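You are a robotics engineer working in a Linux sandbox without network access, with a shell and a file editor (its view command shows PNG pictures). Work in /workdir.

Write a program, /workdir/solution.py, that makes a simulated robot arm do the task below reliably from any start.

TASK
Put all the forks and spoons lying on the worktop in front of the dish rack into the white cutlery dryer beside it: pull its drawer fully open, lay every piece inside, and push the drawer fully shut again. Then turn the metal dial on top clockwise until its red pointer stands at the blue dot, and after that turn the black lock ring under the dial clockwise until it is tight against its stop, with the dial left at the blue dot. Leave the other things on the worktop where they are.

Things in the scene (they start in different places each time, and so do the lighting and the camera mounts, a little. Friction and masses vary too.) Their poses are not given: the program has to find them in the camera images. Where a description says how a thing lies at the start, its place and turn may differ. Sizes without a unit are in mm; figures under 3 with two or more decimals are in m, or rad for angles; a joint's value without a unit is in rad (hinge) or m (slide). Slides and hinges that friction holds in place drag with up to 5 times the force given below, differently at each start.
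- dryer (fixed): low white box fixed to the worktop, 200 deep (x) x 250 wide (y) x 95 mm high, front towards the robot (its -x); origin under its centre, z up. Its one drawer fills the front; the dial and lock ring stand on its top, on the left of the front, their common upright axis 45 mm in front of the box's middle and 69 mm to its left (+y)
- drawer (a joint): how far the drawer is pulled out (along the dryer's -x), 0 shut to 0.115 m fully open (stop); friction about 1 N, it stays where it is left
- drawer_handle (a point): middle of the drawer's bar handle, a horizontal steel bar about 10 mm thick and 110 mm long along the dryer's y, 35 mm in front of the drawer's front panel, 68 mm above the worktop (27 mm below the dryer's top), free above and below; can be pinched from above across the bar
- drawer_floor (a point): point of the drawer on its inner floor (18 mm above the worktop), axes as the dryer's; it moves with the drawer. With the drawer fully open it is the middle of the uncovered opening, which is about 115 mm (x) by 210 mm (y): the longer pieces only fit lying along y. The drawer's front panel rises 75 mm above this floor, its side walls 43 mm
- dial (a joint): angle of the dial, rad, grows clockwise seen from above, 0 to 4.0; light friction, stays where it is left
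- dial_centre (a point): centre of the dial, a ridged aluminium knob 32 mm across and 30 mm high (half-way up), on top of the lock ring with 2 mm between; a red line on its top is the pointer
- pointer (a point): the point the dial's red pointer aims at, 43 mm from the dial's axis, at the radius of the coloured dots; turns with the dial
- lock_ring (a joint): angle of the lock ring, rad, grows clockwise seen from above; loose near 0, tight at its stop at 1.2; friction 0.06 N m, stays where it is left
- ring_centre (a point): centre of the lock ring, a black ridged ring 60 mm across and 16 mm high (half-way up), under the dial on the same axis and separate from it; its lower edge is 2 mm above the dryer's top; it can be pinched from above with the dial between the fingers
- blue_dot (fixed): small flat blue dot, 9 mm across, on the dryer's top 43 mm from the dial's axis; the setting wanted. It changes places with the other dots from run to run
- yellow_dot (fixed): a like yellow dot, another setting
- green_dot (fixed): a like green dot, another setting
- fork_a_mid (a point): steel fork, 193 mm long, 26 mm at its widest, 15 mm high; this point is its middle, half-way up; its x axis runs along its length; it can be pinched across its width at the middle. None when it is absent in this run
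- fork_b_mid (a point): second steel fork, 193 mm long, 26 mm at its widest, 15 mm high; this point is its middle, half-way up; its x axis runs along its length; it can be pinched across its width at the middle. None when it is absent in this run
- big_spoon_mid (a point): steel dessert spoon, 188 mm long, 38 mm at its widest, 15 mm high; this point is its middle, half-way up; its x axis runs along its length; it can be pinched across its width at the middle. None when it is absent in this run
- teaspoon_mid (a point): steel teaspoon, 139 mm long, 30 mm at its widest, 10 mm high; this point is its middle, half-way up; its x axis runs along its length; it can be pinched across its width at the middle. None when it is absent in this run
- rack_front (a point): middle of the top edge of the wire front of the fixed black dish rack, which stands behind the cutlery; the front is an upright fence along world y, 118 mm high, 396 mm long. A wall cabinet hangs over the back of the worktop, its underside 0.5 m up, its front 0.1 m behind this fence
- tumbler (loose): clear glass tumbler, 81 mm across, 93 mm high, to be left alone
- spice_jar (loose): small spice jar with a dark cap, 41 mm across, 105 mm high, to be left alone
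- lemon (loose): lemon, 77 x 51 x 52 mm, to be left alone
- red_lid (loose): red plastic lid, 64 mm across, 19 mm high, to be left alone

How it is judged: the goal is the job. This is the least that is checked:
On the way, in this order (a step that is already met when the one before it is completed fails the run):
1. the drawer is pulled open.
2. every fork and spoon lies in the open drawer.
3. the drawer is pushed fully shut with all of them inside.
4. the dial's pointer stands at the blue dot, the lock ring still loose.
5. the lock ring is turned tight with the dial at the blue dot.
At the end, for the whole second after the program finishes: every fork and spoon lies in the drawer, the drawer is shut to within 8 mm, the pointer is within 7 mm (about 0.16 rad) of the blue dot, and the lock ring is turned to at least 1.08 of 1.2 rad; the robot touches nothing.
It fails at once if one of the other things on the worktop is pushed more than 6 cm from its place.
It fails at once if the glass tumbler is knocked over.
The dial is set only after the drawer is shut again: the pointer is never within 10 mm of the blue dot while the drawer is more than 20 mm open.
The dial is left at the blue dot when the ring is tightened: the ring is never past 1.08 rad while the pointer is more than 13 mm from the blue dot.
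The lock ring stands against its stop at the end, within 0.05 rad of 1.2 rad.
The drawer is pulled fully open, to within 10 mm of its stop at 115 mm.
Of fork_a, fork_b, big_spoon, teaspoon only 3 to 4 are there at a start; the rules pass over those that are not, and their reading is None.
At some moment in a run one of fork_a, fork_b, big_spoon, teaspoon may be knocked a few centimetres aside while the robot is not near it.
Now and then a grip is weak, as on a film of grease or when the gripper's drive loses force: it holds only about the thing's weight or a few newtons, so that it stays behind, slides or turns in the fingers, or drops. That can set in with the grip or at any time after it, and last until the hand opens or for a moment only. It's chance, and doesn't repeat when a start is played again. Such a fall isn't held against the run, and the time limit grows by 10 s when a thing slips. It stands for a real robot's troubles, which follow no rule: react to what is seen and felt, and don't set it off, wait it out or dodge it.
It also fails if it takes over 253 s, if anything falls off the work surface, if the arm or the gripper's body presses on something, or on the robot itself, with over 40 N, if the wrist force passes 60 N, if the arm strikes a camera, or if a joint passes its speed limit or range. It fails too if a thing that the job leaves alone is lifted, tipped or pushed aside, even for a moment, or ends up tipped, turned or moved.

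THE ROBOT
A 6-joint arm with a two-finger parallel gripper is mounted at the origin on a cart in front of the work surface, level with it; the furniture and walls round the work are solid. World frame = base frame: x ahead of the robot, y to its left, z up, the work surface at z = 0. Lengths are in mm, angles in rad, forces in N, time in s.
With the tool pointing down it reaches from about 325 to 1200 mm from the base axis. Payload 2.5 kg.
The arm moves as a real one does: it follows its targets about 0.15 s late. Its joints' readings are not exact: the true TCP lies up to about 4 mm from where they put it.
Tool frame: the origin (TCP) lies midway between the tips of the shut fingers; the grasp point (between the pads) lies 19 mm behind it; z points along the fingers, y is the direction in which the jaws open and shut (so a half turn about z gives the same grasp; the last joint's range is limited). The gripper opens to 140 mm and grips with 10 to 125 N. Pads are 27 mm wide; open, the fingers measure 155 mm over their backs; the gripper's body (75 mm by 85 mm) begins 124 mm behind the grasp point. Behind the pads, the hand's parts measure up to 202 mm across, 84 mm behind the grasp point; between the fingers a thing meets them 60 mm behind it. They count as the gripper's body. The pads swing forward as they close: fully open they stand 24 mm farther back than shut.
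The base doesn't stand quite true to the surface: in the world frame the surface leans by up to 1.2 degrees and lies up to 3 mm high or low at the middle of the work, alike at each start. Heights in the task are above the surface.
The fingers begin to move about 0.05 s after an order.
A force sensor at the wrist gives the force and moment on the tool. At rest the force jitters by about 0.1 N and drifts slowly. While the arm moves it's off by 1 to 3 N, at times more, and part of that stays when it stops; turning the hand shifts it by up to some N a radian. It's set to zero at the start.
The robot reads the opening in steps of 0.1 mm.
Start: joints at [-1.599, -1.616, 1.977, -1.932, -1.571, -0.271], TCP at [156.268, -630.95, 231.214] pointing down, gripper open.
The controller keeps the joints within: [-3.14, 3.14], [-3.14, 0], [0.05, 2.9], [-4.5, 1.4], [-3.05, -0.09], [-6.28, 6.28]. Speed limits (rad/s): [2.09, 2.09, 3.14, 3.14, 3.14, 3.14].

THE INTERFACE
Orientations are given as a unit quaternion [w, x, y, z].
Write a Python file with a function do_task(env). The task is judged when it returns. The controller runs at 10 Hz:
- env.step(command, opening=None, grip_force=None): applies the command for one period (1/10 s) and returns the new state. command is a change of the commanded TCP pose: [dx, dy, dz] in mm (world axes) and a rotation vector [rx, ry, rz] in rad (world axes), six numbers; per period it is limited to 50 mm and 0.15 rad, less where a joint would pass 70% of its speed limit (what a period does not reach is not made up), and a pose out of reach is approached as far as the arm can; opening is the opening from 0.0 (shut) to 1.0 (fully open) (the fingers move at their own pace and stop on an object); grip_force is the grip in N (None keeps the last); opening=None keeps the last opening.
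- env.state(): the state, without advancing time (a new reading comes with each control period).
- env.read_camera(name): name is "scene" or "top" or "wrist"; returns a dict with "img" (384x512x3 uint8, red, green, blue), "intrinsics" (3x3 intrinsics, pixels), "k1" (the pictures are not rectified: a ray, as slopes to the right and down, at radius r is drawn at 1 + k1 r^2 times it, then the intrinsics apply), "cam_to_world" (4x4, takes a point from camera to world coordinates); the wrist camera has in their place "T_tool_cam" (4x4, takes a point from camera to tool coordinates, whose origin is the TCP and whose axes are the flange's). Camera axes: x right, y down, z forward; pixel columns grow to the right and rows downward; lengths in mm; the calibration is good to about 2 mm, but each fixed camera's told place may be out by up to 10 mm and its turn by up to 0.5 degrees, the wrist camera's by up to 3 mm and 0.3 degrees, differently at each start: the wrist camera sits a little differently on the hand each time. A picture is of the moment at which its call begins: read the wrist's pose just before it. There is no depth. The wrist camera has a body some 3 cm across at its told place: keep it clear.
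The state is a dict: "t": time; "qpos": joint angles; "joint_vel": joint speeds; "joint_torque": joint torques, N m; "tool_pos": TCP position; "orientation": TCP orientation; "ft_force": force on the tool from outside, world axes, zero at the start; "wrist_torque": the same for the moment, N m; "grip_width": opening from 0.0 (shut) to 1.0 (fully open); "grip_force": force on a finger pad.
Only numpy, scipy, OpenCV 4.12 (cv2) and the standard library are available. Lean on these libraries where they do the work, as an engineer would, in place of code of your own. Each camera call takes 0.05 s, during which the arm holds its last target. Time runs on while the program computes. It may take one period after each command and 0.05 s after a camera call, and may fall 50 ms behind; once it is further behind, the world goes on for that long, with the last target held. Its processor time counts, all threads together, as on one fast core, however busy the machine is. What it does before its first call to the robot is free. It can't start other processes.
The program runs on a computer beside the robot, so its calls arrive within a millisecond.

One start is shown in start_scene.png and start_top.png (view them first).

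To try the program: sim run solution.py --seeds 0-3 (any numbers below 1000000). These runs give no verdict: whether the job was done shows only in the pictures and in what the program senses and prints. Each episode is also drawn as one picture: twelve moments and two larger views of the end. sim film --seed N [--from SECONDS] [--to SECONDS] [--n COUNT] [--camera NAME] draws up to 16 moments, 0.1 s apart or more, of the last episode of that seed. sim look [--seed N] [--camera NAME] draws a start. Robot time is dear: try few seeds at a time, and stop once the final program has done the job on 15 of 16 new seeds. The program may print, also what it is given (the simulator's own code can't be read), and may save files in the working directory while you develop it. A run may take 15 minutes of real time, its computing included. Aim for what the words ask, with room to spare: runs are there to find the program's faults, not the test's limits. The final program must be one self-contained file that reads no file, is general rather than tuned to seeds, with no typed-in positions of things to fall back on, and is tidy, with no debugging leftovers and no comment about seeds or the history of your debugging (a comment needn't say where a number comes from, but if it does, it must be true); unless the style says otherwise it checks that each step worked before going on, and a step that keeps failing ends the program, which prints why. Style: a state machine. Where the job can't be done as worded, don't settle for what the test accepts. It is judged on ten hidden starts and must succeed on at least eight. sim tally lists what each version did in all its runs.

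View /workdir/start_scene.png

View /workdir/start_top.png

```bash
cd /workdir; ls -la; sim --help; sim run --help; sim look --help; sim film --help; nproc; python3 -c "import numpy, scipy, cv2; print(numpy.__version__, scipy.__version__, cv2.__version__)"
```

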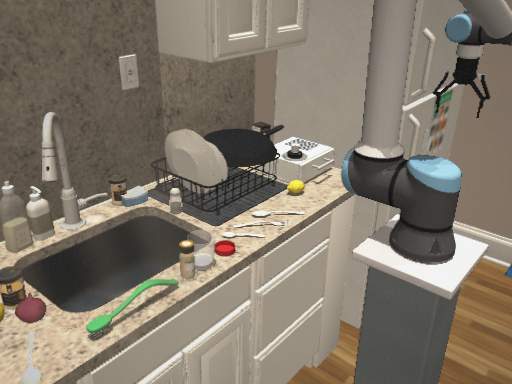

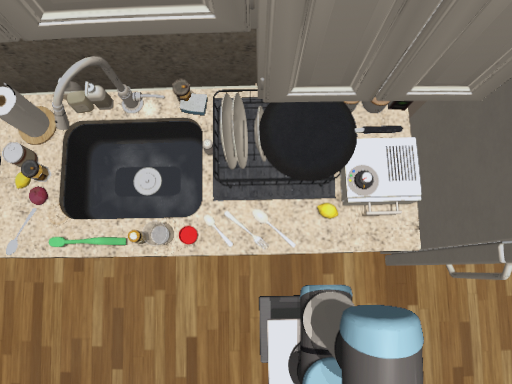

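```text
total 572
drwxr-xr-x  3 agent agent   4096 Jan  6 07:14 .
drwxr-xr-x 23 root  root    4096 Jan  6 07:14 ..
drwxr-xr-x  2 agent agent   4096 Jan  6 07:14 pics
-rw-r--r--  1 agent agent 317403 Jan  1  1970 start_scene.png
-rw-r--r--  1 agent agent 251393 Jan  1  1970 start_top.png
usage: sim [-h] {run,look,film,tally} ...

positional arguments:
  {run,look,film,tally}

options:
  -h, --help            show this help message and exit
usage: sim run [-h] [--seeds SEEDS] [--film] program

positional arguments:
  program

options:
  -h, --help     show this help message and exit
  --seeds SEEDS
  --film
usage: sim look [-h] [--seed SEED] [--camera CAMERA]

options:
  -h, --help       show this help message and exit
  --seed SEED
  --camera CAMERA
usage: sim film [-h] [--seed SEED] [--from START] [--to STOP] [--n N]
                [--camera CAMERA]

options:
  -h, --help       show this help message and exit
  --seed SEED
  --from START
  --to STOP
  --n N
  --camera CAMERA
4
2.3.5 1.16.1 4.12.0
```

```bash
cd /workdir; for s in 1 2 3; do sim look --seed $s --camera top; done; sim look --seed 1 --camera wrist; ls pics; sim tally
cat > probe0.py <<'E'
import numpy as np, cv2, pickle
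np.set_printoptions(precision=4,suppress=True,linewidth=150)
def do_task(env):
    s=env.state(); print(s)
    for n in ['scene','top','wrist']:
        c=env.read_camera(n)
        print(n,{k:v for k,v in c.items() if k!='img'})
    print([a for a in dir(env) if not a.startswith('_')])
E
sim run probe0.py --seeds 0
```

```text
picture: /workdir/pics/look_1.png
picture: /workdir/pics/look_2.png
picture: /workdir/pics/look_3.png
picture: /workdir/pics/look_4.png
look_1.png
look_2.png
look_3.png
look_4.png
no runs yet
seed 0: ran (1.45 s)
  peaks (forces smoothed over 0.04 s; joint_speed as a share of its limit): {'wrist_N': 0.03, 'joint_speed': 0.0}
  printed:
    {'t': 0.0, 'qpos': array([-1.599 , -1.6163,  1.9774, -1.9319, -1.5708, -0.271 ]), 'joint_vel': array([ 0.0011, -0.0004, -0.0021, -0.0005, -0.001 , -0.0002]), 'joint_torque': array([ -0.2225, -41.009 , -44.4363,  -4.2549,  -0.0344,   0.0082]), 'tool_pos': array([ 156.2649, -630.9447,  231.2085]), 'orientation': array([-0.    ,  0.7875, -0.6163, -0.    ]), 'ft_force': array([0., 0., 0.]), 'wrist_torque': array([-0.    , -0.0005,  0.0003]), 'grip_force': 0.0, 'grip_width': 1.0003999999999997}
    scene {'intrinsics': array([[482.7291,   0.    , 244.8505],
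           [  0.    , 482.7291, 182.472 ],
           [  0.    ,   0.    ,   1.    ]]), 'k1': 0.06631457796690347, 'cam_to_world': array([[  -0.7932,   -0.2272,    0.565 , -421.5285],
           [  -0.6083,    0.3399,   -0.7173, 1351.791 ],
           [  -0.029 ,   -0.9126,   -0.4078,  764.5923],
           [   0.    ,    0.    ,    0.    ,    1.    ]])}
    top {'intrinsics': array([[414.894 ,   0.    , 253.1384],
           [  0.    , 414.894 , 192.0363],
           [  0.    ,   0.    ,   1.    ]]), 'k1': -0.08915077622584462, 'cam_to_world': array([[  -0.0003,   -0.9869,    0.1613,  343.4947],
           [  -0.9999,   -0.0016,   -0.0115,  211.5395],
           [   0.0116,   -0.1613,   -0.9868, 1397.77  ],
           [   0.    ,    0.    ,    0.    ,    1.    ]])}
    wrist {'intrinsics': array([[336.1458,   0.    , 254.7367],
           [  0.    , 336.1458, 193.5121],
           [  0.    ,   0.    ,   1.    ]]), 'k1': 0.023043412502619473, 'T_tool_cam': array([[   0.0003,   -0.9732,   -0.23  ,   77.8495],
           [   1.    ,    0.0004,   -0.0001,   19.5147],
           [   0.0002,   -0.23  ,    0.9732, -222.8145],
           [   0.    ,    0.    ,    0.    ,    1.    ]])}
    ['PlanningError', 'read_camera', 'state', 'step']
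1 run
```

```bash
cd /workdir; python3 -c "
import cv2,numpy as np
ims=[cv2.imread(f'pics/look_{i}.png') for i in range(1,5)]
print([i.shape for i in ims])
cv2.imwrite('v.png',np.vstack([np.hstack(ims[:2]),np.hstack(ims[2:])]))
a=cv2.imread('start_top.png')[80:280,160:460]
cv2.imwrite('v2.png',cv2.resize(a,None,fx=4,fy=4,interpolation=cv2.INTER_CUBIC))
"; ls pics
```

View /workdir/v.png

View /workdir/v2.png

```text
[(384, 512, 3), (384, 512, 3), (384, 512, 3), (384, 512, 3)]
look_1.png
look_2.png
look_3.png
look_4.png
```

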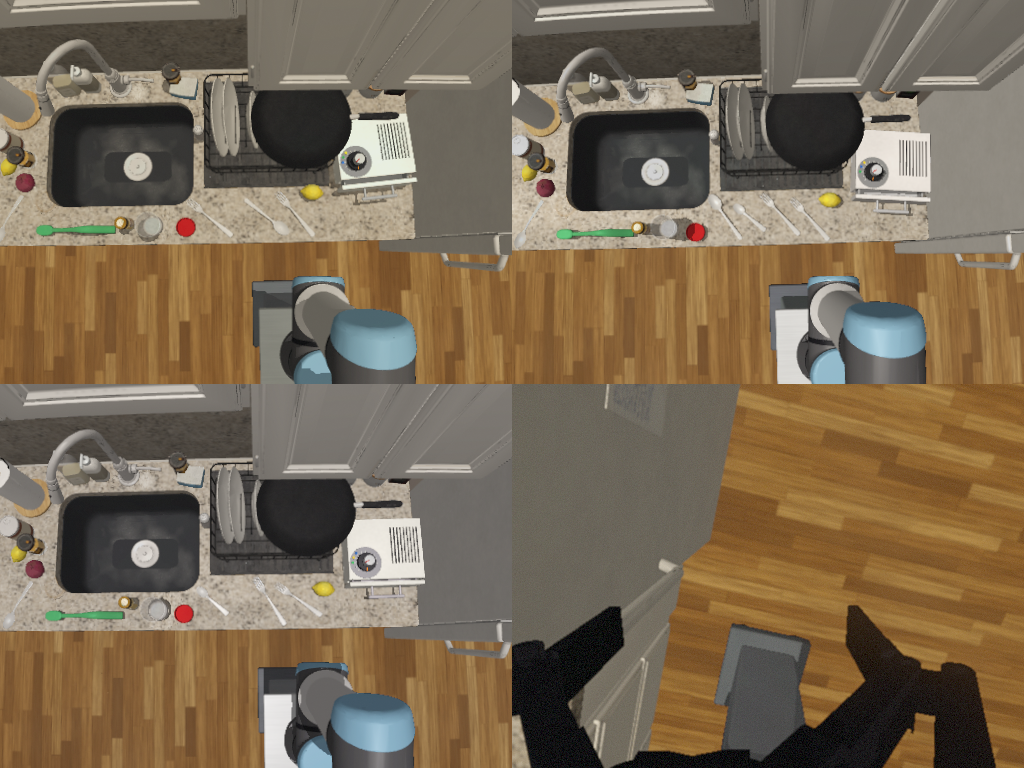

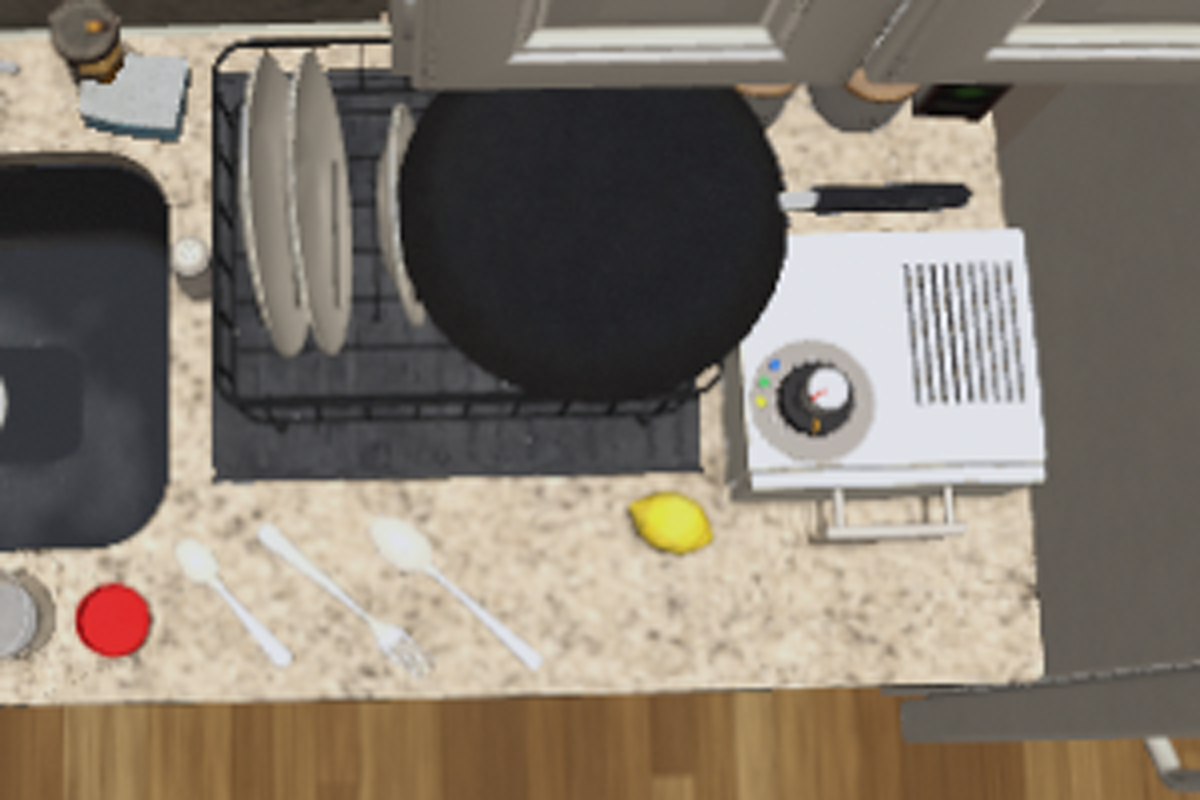

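```bash
cd /workdir; mkdir -p data; cat > base.py <<'E'
import numpy as np, cv2, pickle, time, os
from scipy.spatial.transform import Rotation as Rot
np.set_printoptions(precision=2,suppress=True,linewidth=150)
def down(yaw): return Rot.from_euler('z',yaw)*Rot.from_euler('x',np.pi)
class Arm:
    def __init__(s,env):
        s.env=env; s.s=env.state(); s.p=s.s['tool_pos'].copy(); s.r=s.rot(); s.log=[]
    def rot(s): return Rot.from_quat(s.s['orientation'],scalar_first=True)
    def step(s,p=None,r=None,**k):
        p=s.p if p is None else np.array(p,float); r=s.r if r is None else r
        s.s=s.env.step(np.r_[p-s.p,(r*s.r.inv()).as_rotvec()],**k); s.p,s.r=p,r; s.log.append(s.s)
    def wait(s,n,**k):
        for _ in range(n): s.step(**k)
    def move(s,p,yaw=None,v=250,w=1.0,settle=4):
        p=np.array(p,float); p0,r0=s.p,s.r; r=s.r if yaw is None else down(yaw)
        rv=(r*r0.inv()).as_rotvec()
        n=int(np.ceil(max(np.linalg.norm(p-p0)/v,np.linalg.norm(rv)/w,0.2)*15))
        for i in range(1,n+1):
            u=i/n; u=u*u*(3-2*u); s.step(p0+u*(p-p0),Rot.from_rotvec(u*rv)*r0)
        s.wait(settle)
    def snap(s,n):
        st=s.env.state(); c=s.env.read_camera(n); c=dict(c)
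        if n=='wrist':
            T=np.eye(4); T[:3,:3]=Rot.from_quat(st['orientation'],scalar_first=True).as_matrix(); T[:3,3]=st['tool_pos']
            c['cam_to_world']=T@c['T_tool_cam']
        c['state']=st; c['name']=n
        return c
E
cat base.py > probe1.py; cat >> probe1.py <<'E'
def do_task(env):
    a=Arm(env); out=[a.snap('top'),a.snap('scene')]
    a.move([150,-380,280],-0.8,settle=0)
    a.move([300,-220,280],0,settle=0)
    for p in [(400,-200,250),(500,-160,190),(400,-50,150),(370,120,150),(370,280,150),(370,180,280)]:
        a.move(p,0,settle=5); out.append(a.snap('wrist')); print(a.s['t'],a.s['tool_pos']-p,a.s['qpos'],a.s['ft_force'])
    out.append(a.snap('top')); out.append(a.snap('scene'))
    key='%d'%(out[0]['intrinsics'][0,0]*1000)
    pickle.dump(out,open(f'/workdir/data/s_{key}.pkl','wb')); print(key)
E
sim run probe1.py --seeds 0-3; ls data pics
```

```text
seed 0: ran (13.4 s)
  peaks (forces smoothed over 0.04 s; joint_speed as a share of its limit): {'wrist_N': 1.23, 'joint_speed': 0.29}
  printed:
    4.3 [-0.01  0.   -0.  ] [-0.86 -2.02  2.24 -1.79 -1.57 -0.86] [-5.33 -2.28 -0.04]
    5.65 [-0.  0.  0.] [-0.65 -1.82  2.22 -1.98 -1.57 -0.65] [-5.33 -2.51 -0.07]
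    7.2 [ 0.01 -0.01  0.  ] [-0.57 -2.06  2.44 -1.95 -1.57 -0.57] [-5.36 -2.36 -0.15]
    8.85 [-0.   -0.01 -0.  ] [-0.15 -2.09  2.45 -1.93 -1.57 -0.15] [-5.11 -2.59 -0.19]
    10.4 [ 0.   -0.01 -0.  ] [ 0.26 -1.91  2.36 -2.02 -1.57  0.26] [-5.14 -2.51 -0.04]
    11.95 [ 0.01  0.   -0.  ] [ 0.02 -2.11  2.23 -1.69 -1.57  0.02] [-4.98 -2.51 -0.24]
    414893
seed 1: ran (13.4 s)
  peaks (forces smoothed over 0.04 s; joint_speed as a share of its limit): {'wrist_N': 1.22, 'joint_speed': 0.29}
  printed:
    4.3 [-0.01  0.01  0.  ] [-0.86 -2.02  2.24 -1.79 -1.57 -0.86] [ 0.82  4.05 -0.09]
    5.65 [-0.01 -0.   -0.  ] [-0.65 -1.82  2.22 -1.98 -1.57 -0.65] [0.88 3.87 0.16]
    7.2 [ 0. -0. -0.] [-0.57 -2.06  2.44 -1.95 -1.57 -0.57] [1.33 3.88 0.05]
    8.85 [ 0. -0.  0.] [-0.15 -2.09  2.45 -1.93 -1.57 -0.15] [0.99 3.94 0.09]
    10.4 [-0.   -0.01  0.  ] [ 0.26 -1.91  2.36 -2.02 -1.57  0.26] [1.4  3.8  0.09]
    11.95 [ 0.01  0.   -0.01] [ 0.02 -2.11  2.23 -1.69 -1.57  0.02] [ 1.    3.72 -0.24]
    414893
seed 2: ran (13.4 s)
  peaks (forces smoothed over 0.04 s; joint_speed as a share of its limit): {'wrist_N': 1.22, 'joint_speed': 0.29}
  printed:
    4.3 [-0.02 -0.    0.  ] [-0.86 -2.02  2.24 -1.79 -1.57 -0.86] [-0.07  0.95  0.2 ]
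    5.65 [-0.01 -0.    0.01] [-0.65 -1.82  2.22 -1.98 -1.57 -0.65] [-0.55  1.34  0.07]
    7.2 [ 0.   -0.01 -0.  ] [-0.57 -2.06  2.44 -1.95 -1.57 -0.57] [-0.19  1.08  0.2 ]
    8.85 [-0.01 -0.01  0.  ] [-0.15 -2.09  2.45 -1.93 -1.57 -0.15] [-0.17  0.95 -0.17]
    10.4 [-0.01 -0.01  0.01] [ 0.26 -1.91  2.36 -2.02 -1.57  0.26] [-0.23  1.08 -0.21]
    11.95 [-0.  0. -0.] [ 0.02 -2.11  2.23 -1.69 -1.57  0.02] [-0.05  1.19  0.05]
    414893
seed 3: ran (13.4 s)
  peaks (forces smoothed over 0.04 s; joint_speed as a share of its limit): {'wrist_N': 1.22, 'joint_speed': 0.29}
  printed:
    4.3 [-0.02  0.01 -0.  ] [-0.86 -2.02  2.24 -1.79 -1.57 -0.86] [-1.26  0.12 -0.12]
    5.65 [-0.02  0.   -0.  ] [-0.65 -1.82  2.22 -1.98 -1.57 -0.65] [-1.   -0.07 -0.35]
    7.2 [-0.   -0.   -0.02] [-0.57 -2.06  2.44 -1.95 -1.57 -0.57] [-1.43 -0.15 -0.35]
    8.85 [ 0.   -0.    0.01] [-0.15 -2.09  2.45 -1.93 -1.57 -0.15] [-1.24 -0.03 -0.61]
    10.4 [-0.   -0.    0.01] [ 0.26 -1.91  2.36 -2.02 -1.57  0.26] [-1.21 -0.18 -0.44]
    11.95 [-0.    0.   -0.01] [ 0.02 -2.11  2.23 -1.69 -1.57  0.02] [-1.25 -0.04 -0.67]
    414893
seed 0 drawn, picture: /workdir/pics/film_5_0.png
seed 1 drawn, picture: /workdir/pics/film_5_1.png
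seed 2 drawn, picture: /workdir/pics/film_5_2.png
seed 3 drawn, picture: /workdir/pics/film_5_3.png
4 run
data:
s_414893.pkl

pics:
film_5_0.png
film_5_1.png
film_5_2.png
film_5_3.png
look_1.png
look_2.png
look_3.png
look_4.png
```

```bash
cd /workdir; cat > show.py <<'E'
import pickle,sys,cv2,numpy as np
o=pickle.load(open(sys.argv[1],'rb'))
ims=[c['img'][:,:,::-1] for c in o]
if len(sys.argv)>2: ims=[ims[int(i)] for i in sys.argv[2].split(',')]
while len(ims)%3: ims.append(ims[0]*0)
cv2.imwrite('v.png',np.vstack([np.hstack(ims[i:i+3]) for i in range(0,len(ims),3)]))
E
python3 show.py data/s_414893.pkl 2,3,4,5,6,7,8,9,0
```

View /workdir/v.png

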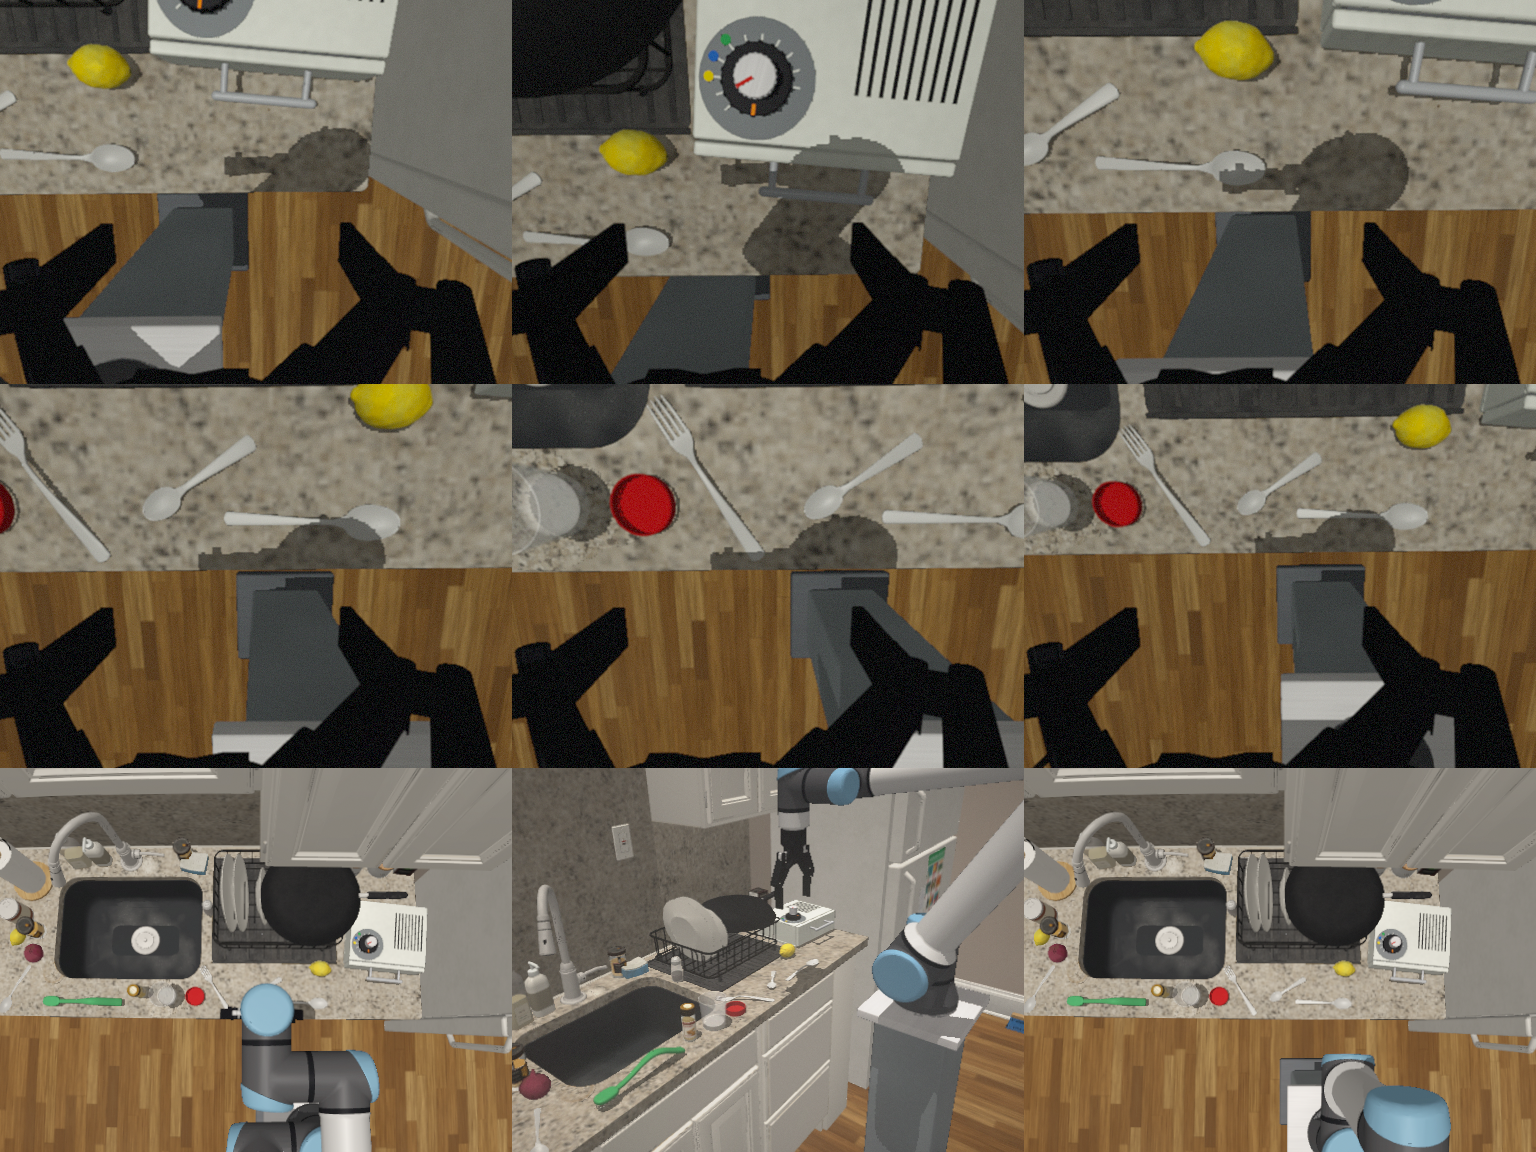

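```bash
cd /workdir; rm pics/*; for s in $(seq 4 23); do sim look --seed $s --camera top; done > looks.txt; python3 -c "
import cv2,numpy as np
f=[l.split()[-1] for l in open('looks.txt')]
ims=[cv2.resize(cv2.imread(i)[115:275,120:450],None,fx=1.5,fy=1.5,interpolation=cv2.INTER_CUBIC) for i in f]
cv2.imwrite('v.png',np.vstack([np.hstack(ims[i:i+4]) for i in range(0,20,4)]))
"
```

View /workdir/v.png

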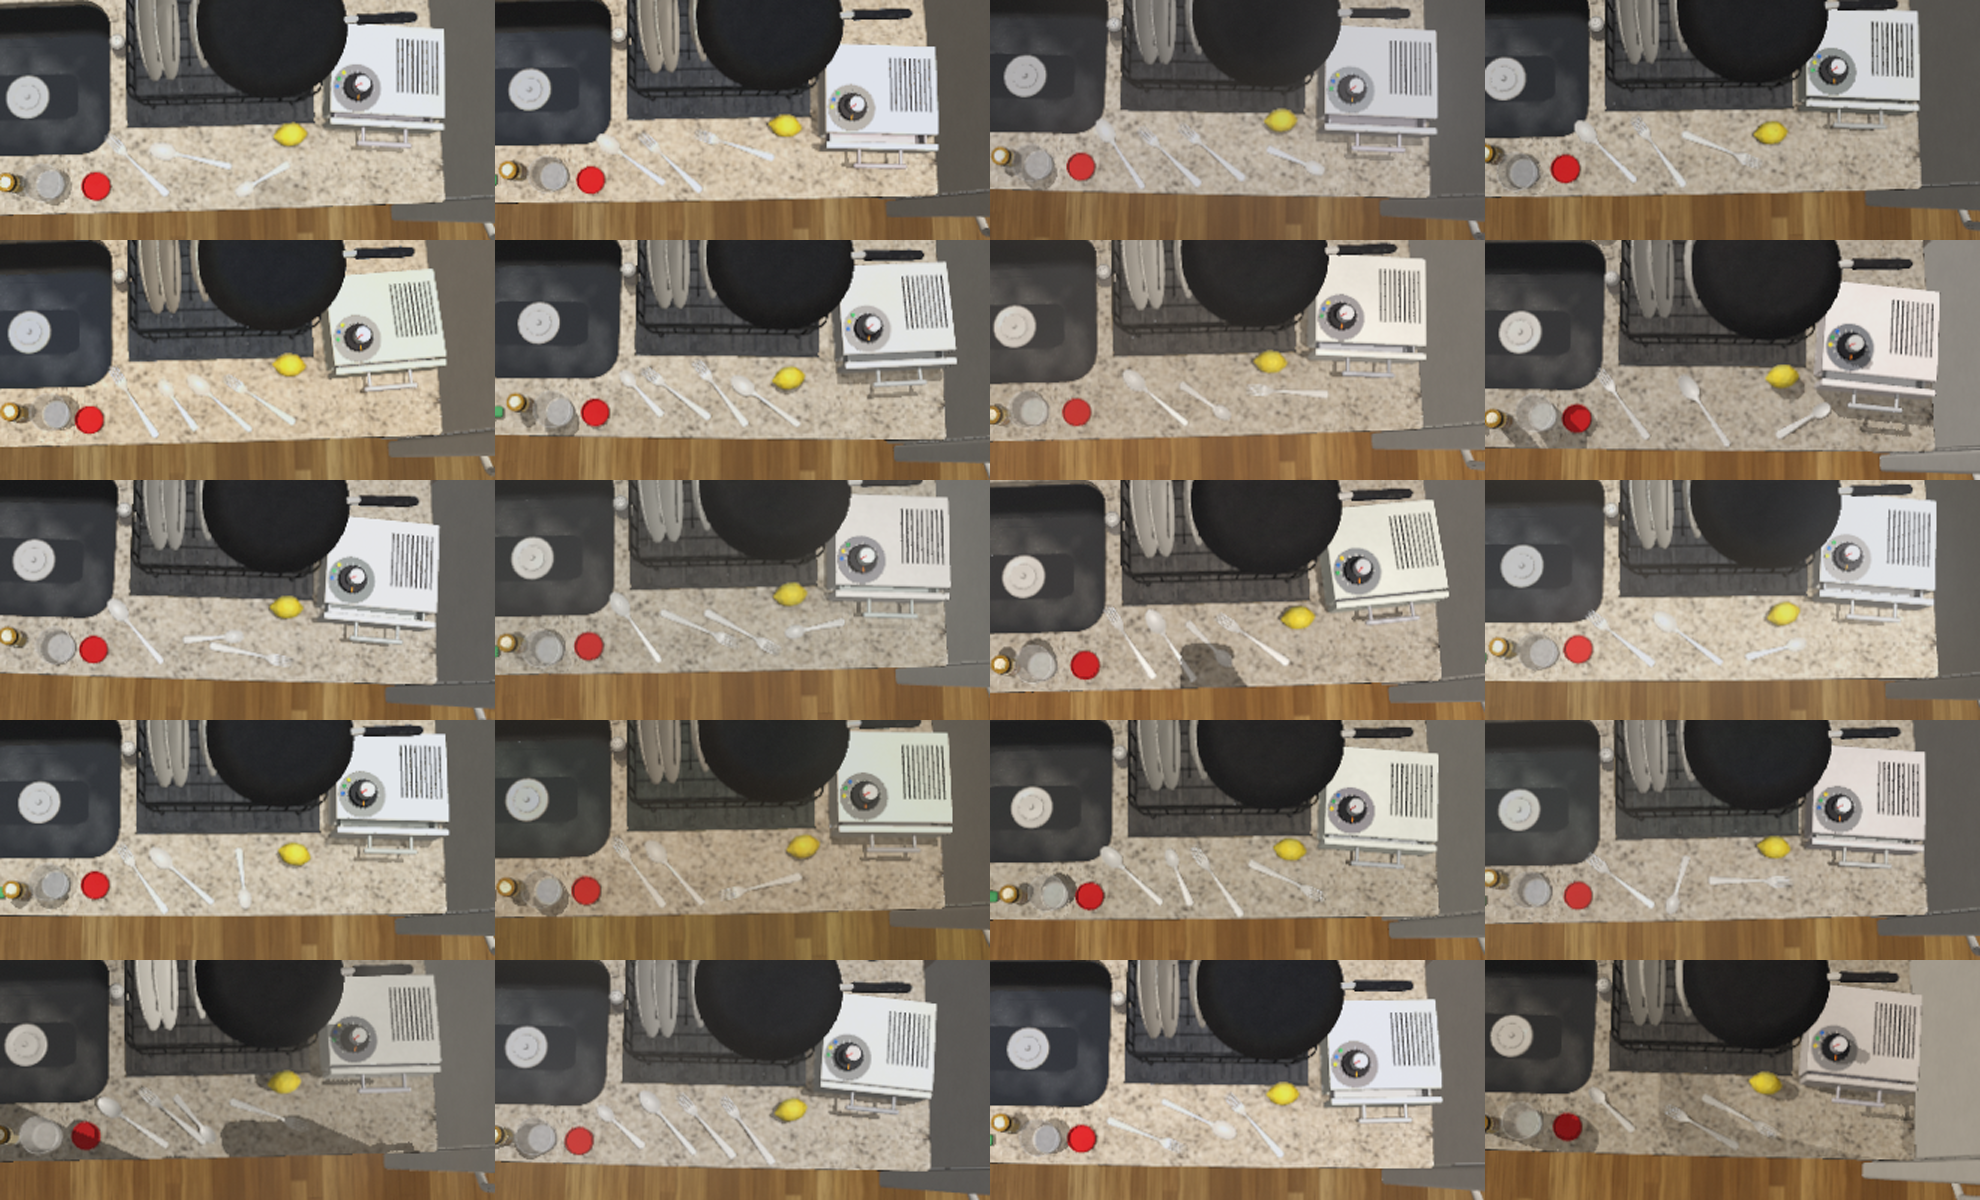

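```bash
cd /workdir; mv data/s_414893.pkl data/old0.pkl; cat base.py > probe1.py; cat >> probe1.py <<'E'
def do_task(env):
    a=Arm(env); out=[a.snap('top'),a.snap('scene')]
    a.move([150,-380,280],-0.8,v=350,settle=0)
    a.move([300,-220,280],0,v=350,settle=0)
    for p in [(480,-200,230),(530,-150,170),(385,0,130),(385,150,130),(385,300,130)]:
        a.move(p,0,v=350,settle=4); out.append(a.snap('wrist'))
    key='%d'%(out[0]['cam_to_world'][0,3]*100)
    pickle.dump(out,open(f'/workdir/data/s_{key}.pkl','wb')); print(key)
E
sim run probe1.py --seeds 8,11,14,17,20,23 | grep -v drawn | grep -v peaks
```

```text
seed 8: ran (9.65 s)
  printed:
    31560
seed 11: ran (9.65 s)
  printed:
    31585
seed 14: ran (9.65 s)
  printed:
    31627
seed 17: ran (9.65 s)
  printed:
    33553
seed 20: ran (9.75 s)
  printed:
    34685
seed 23: ran (9.65 s)
  printed:
    32304
6 run
```

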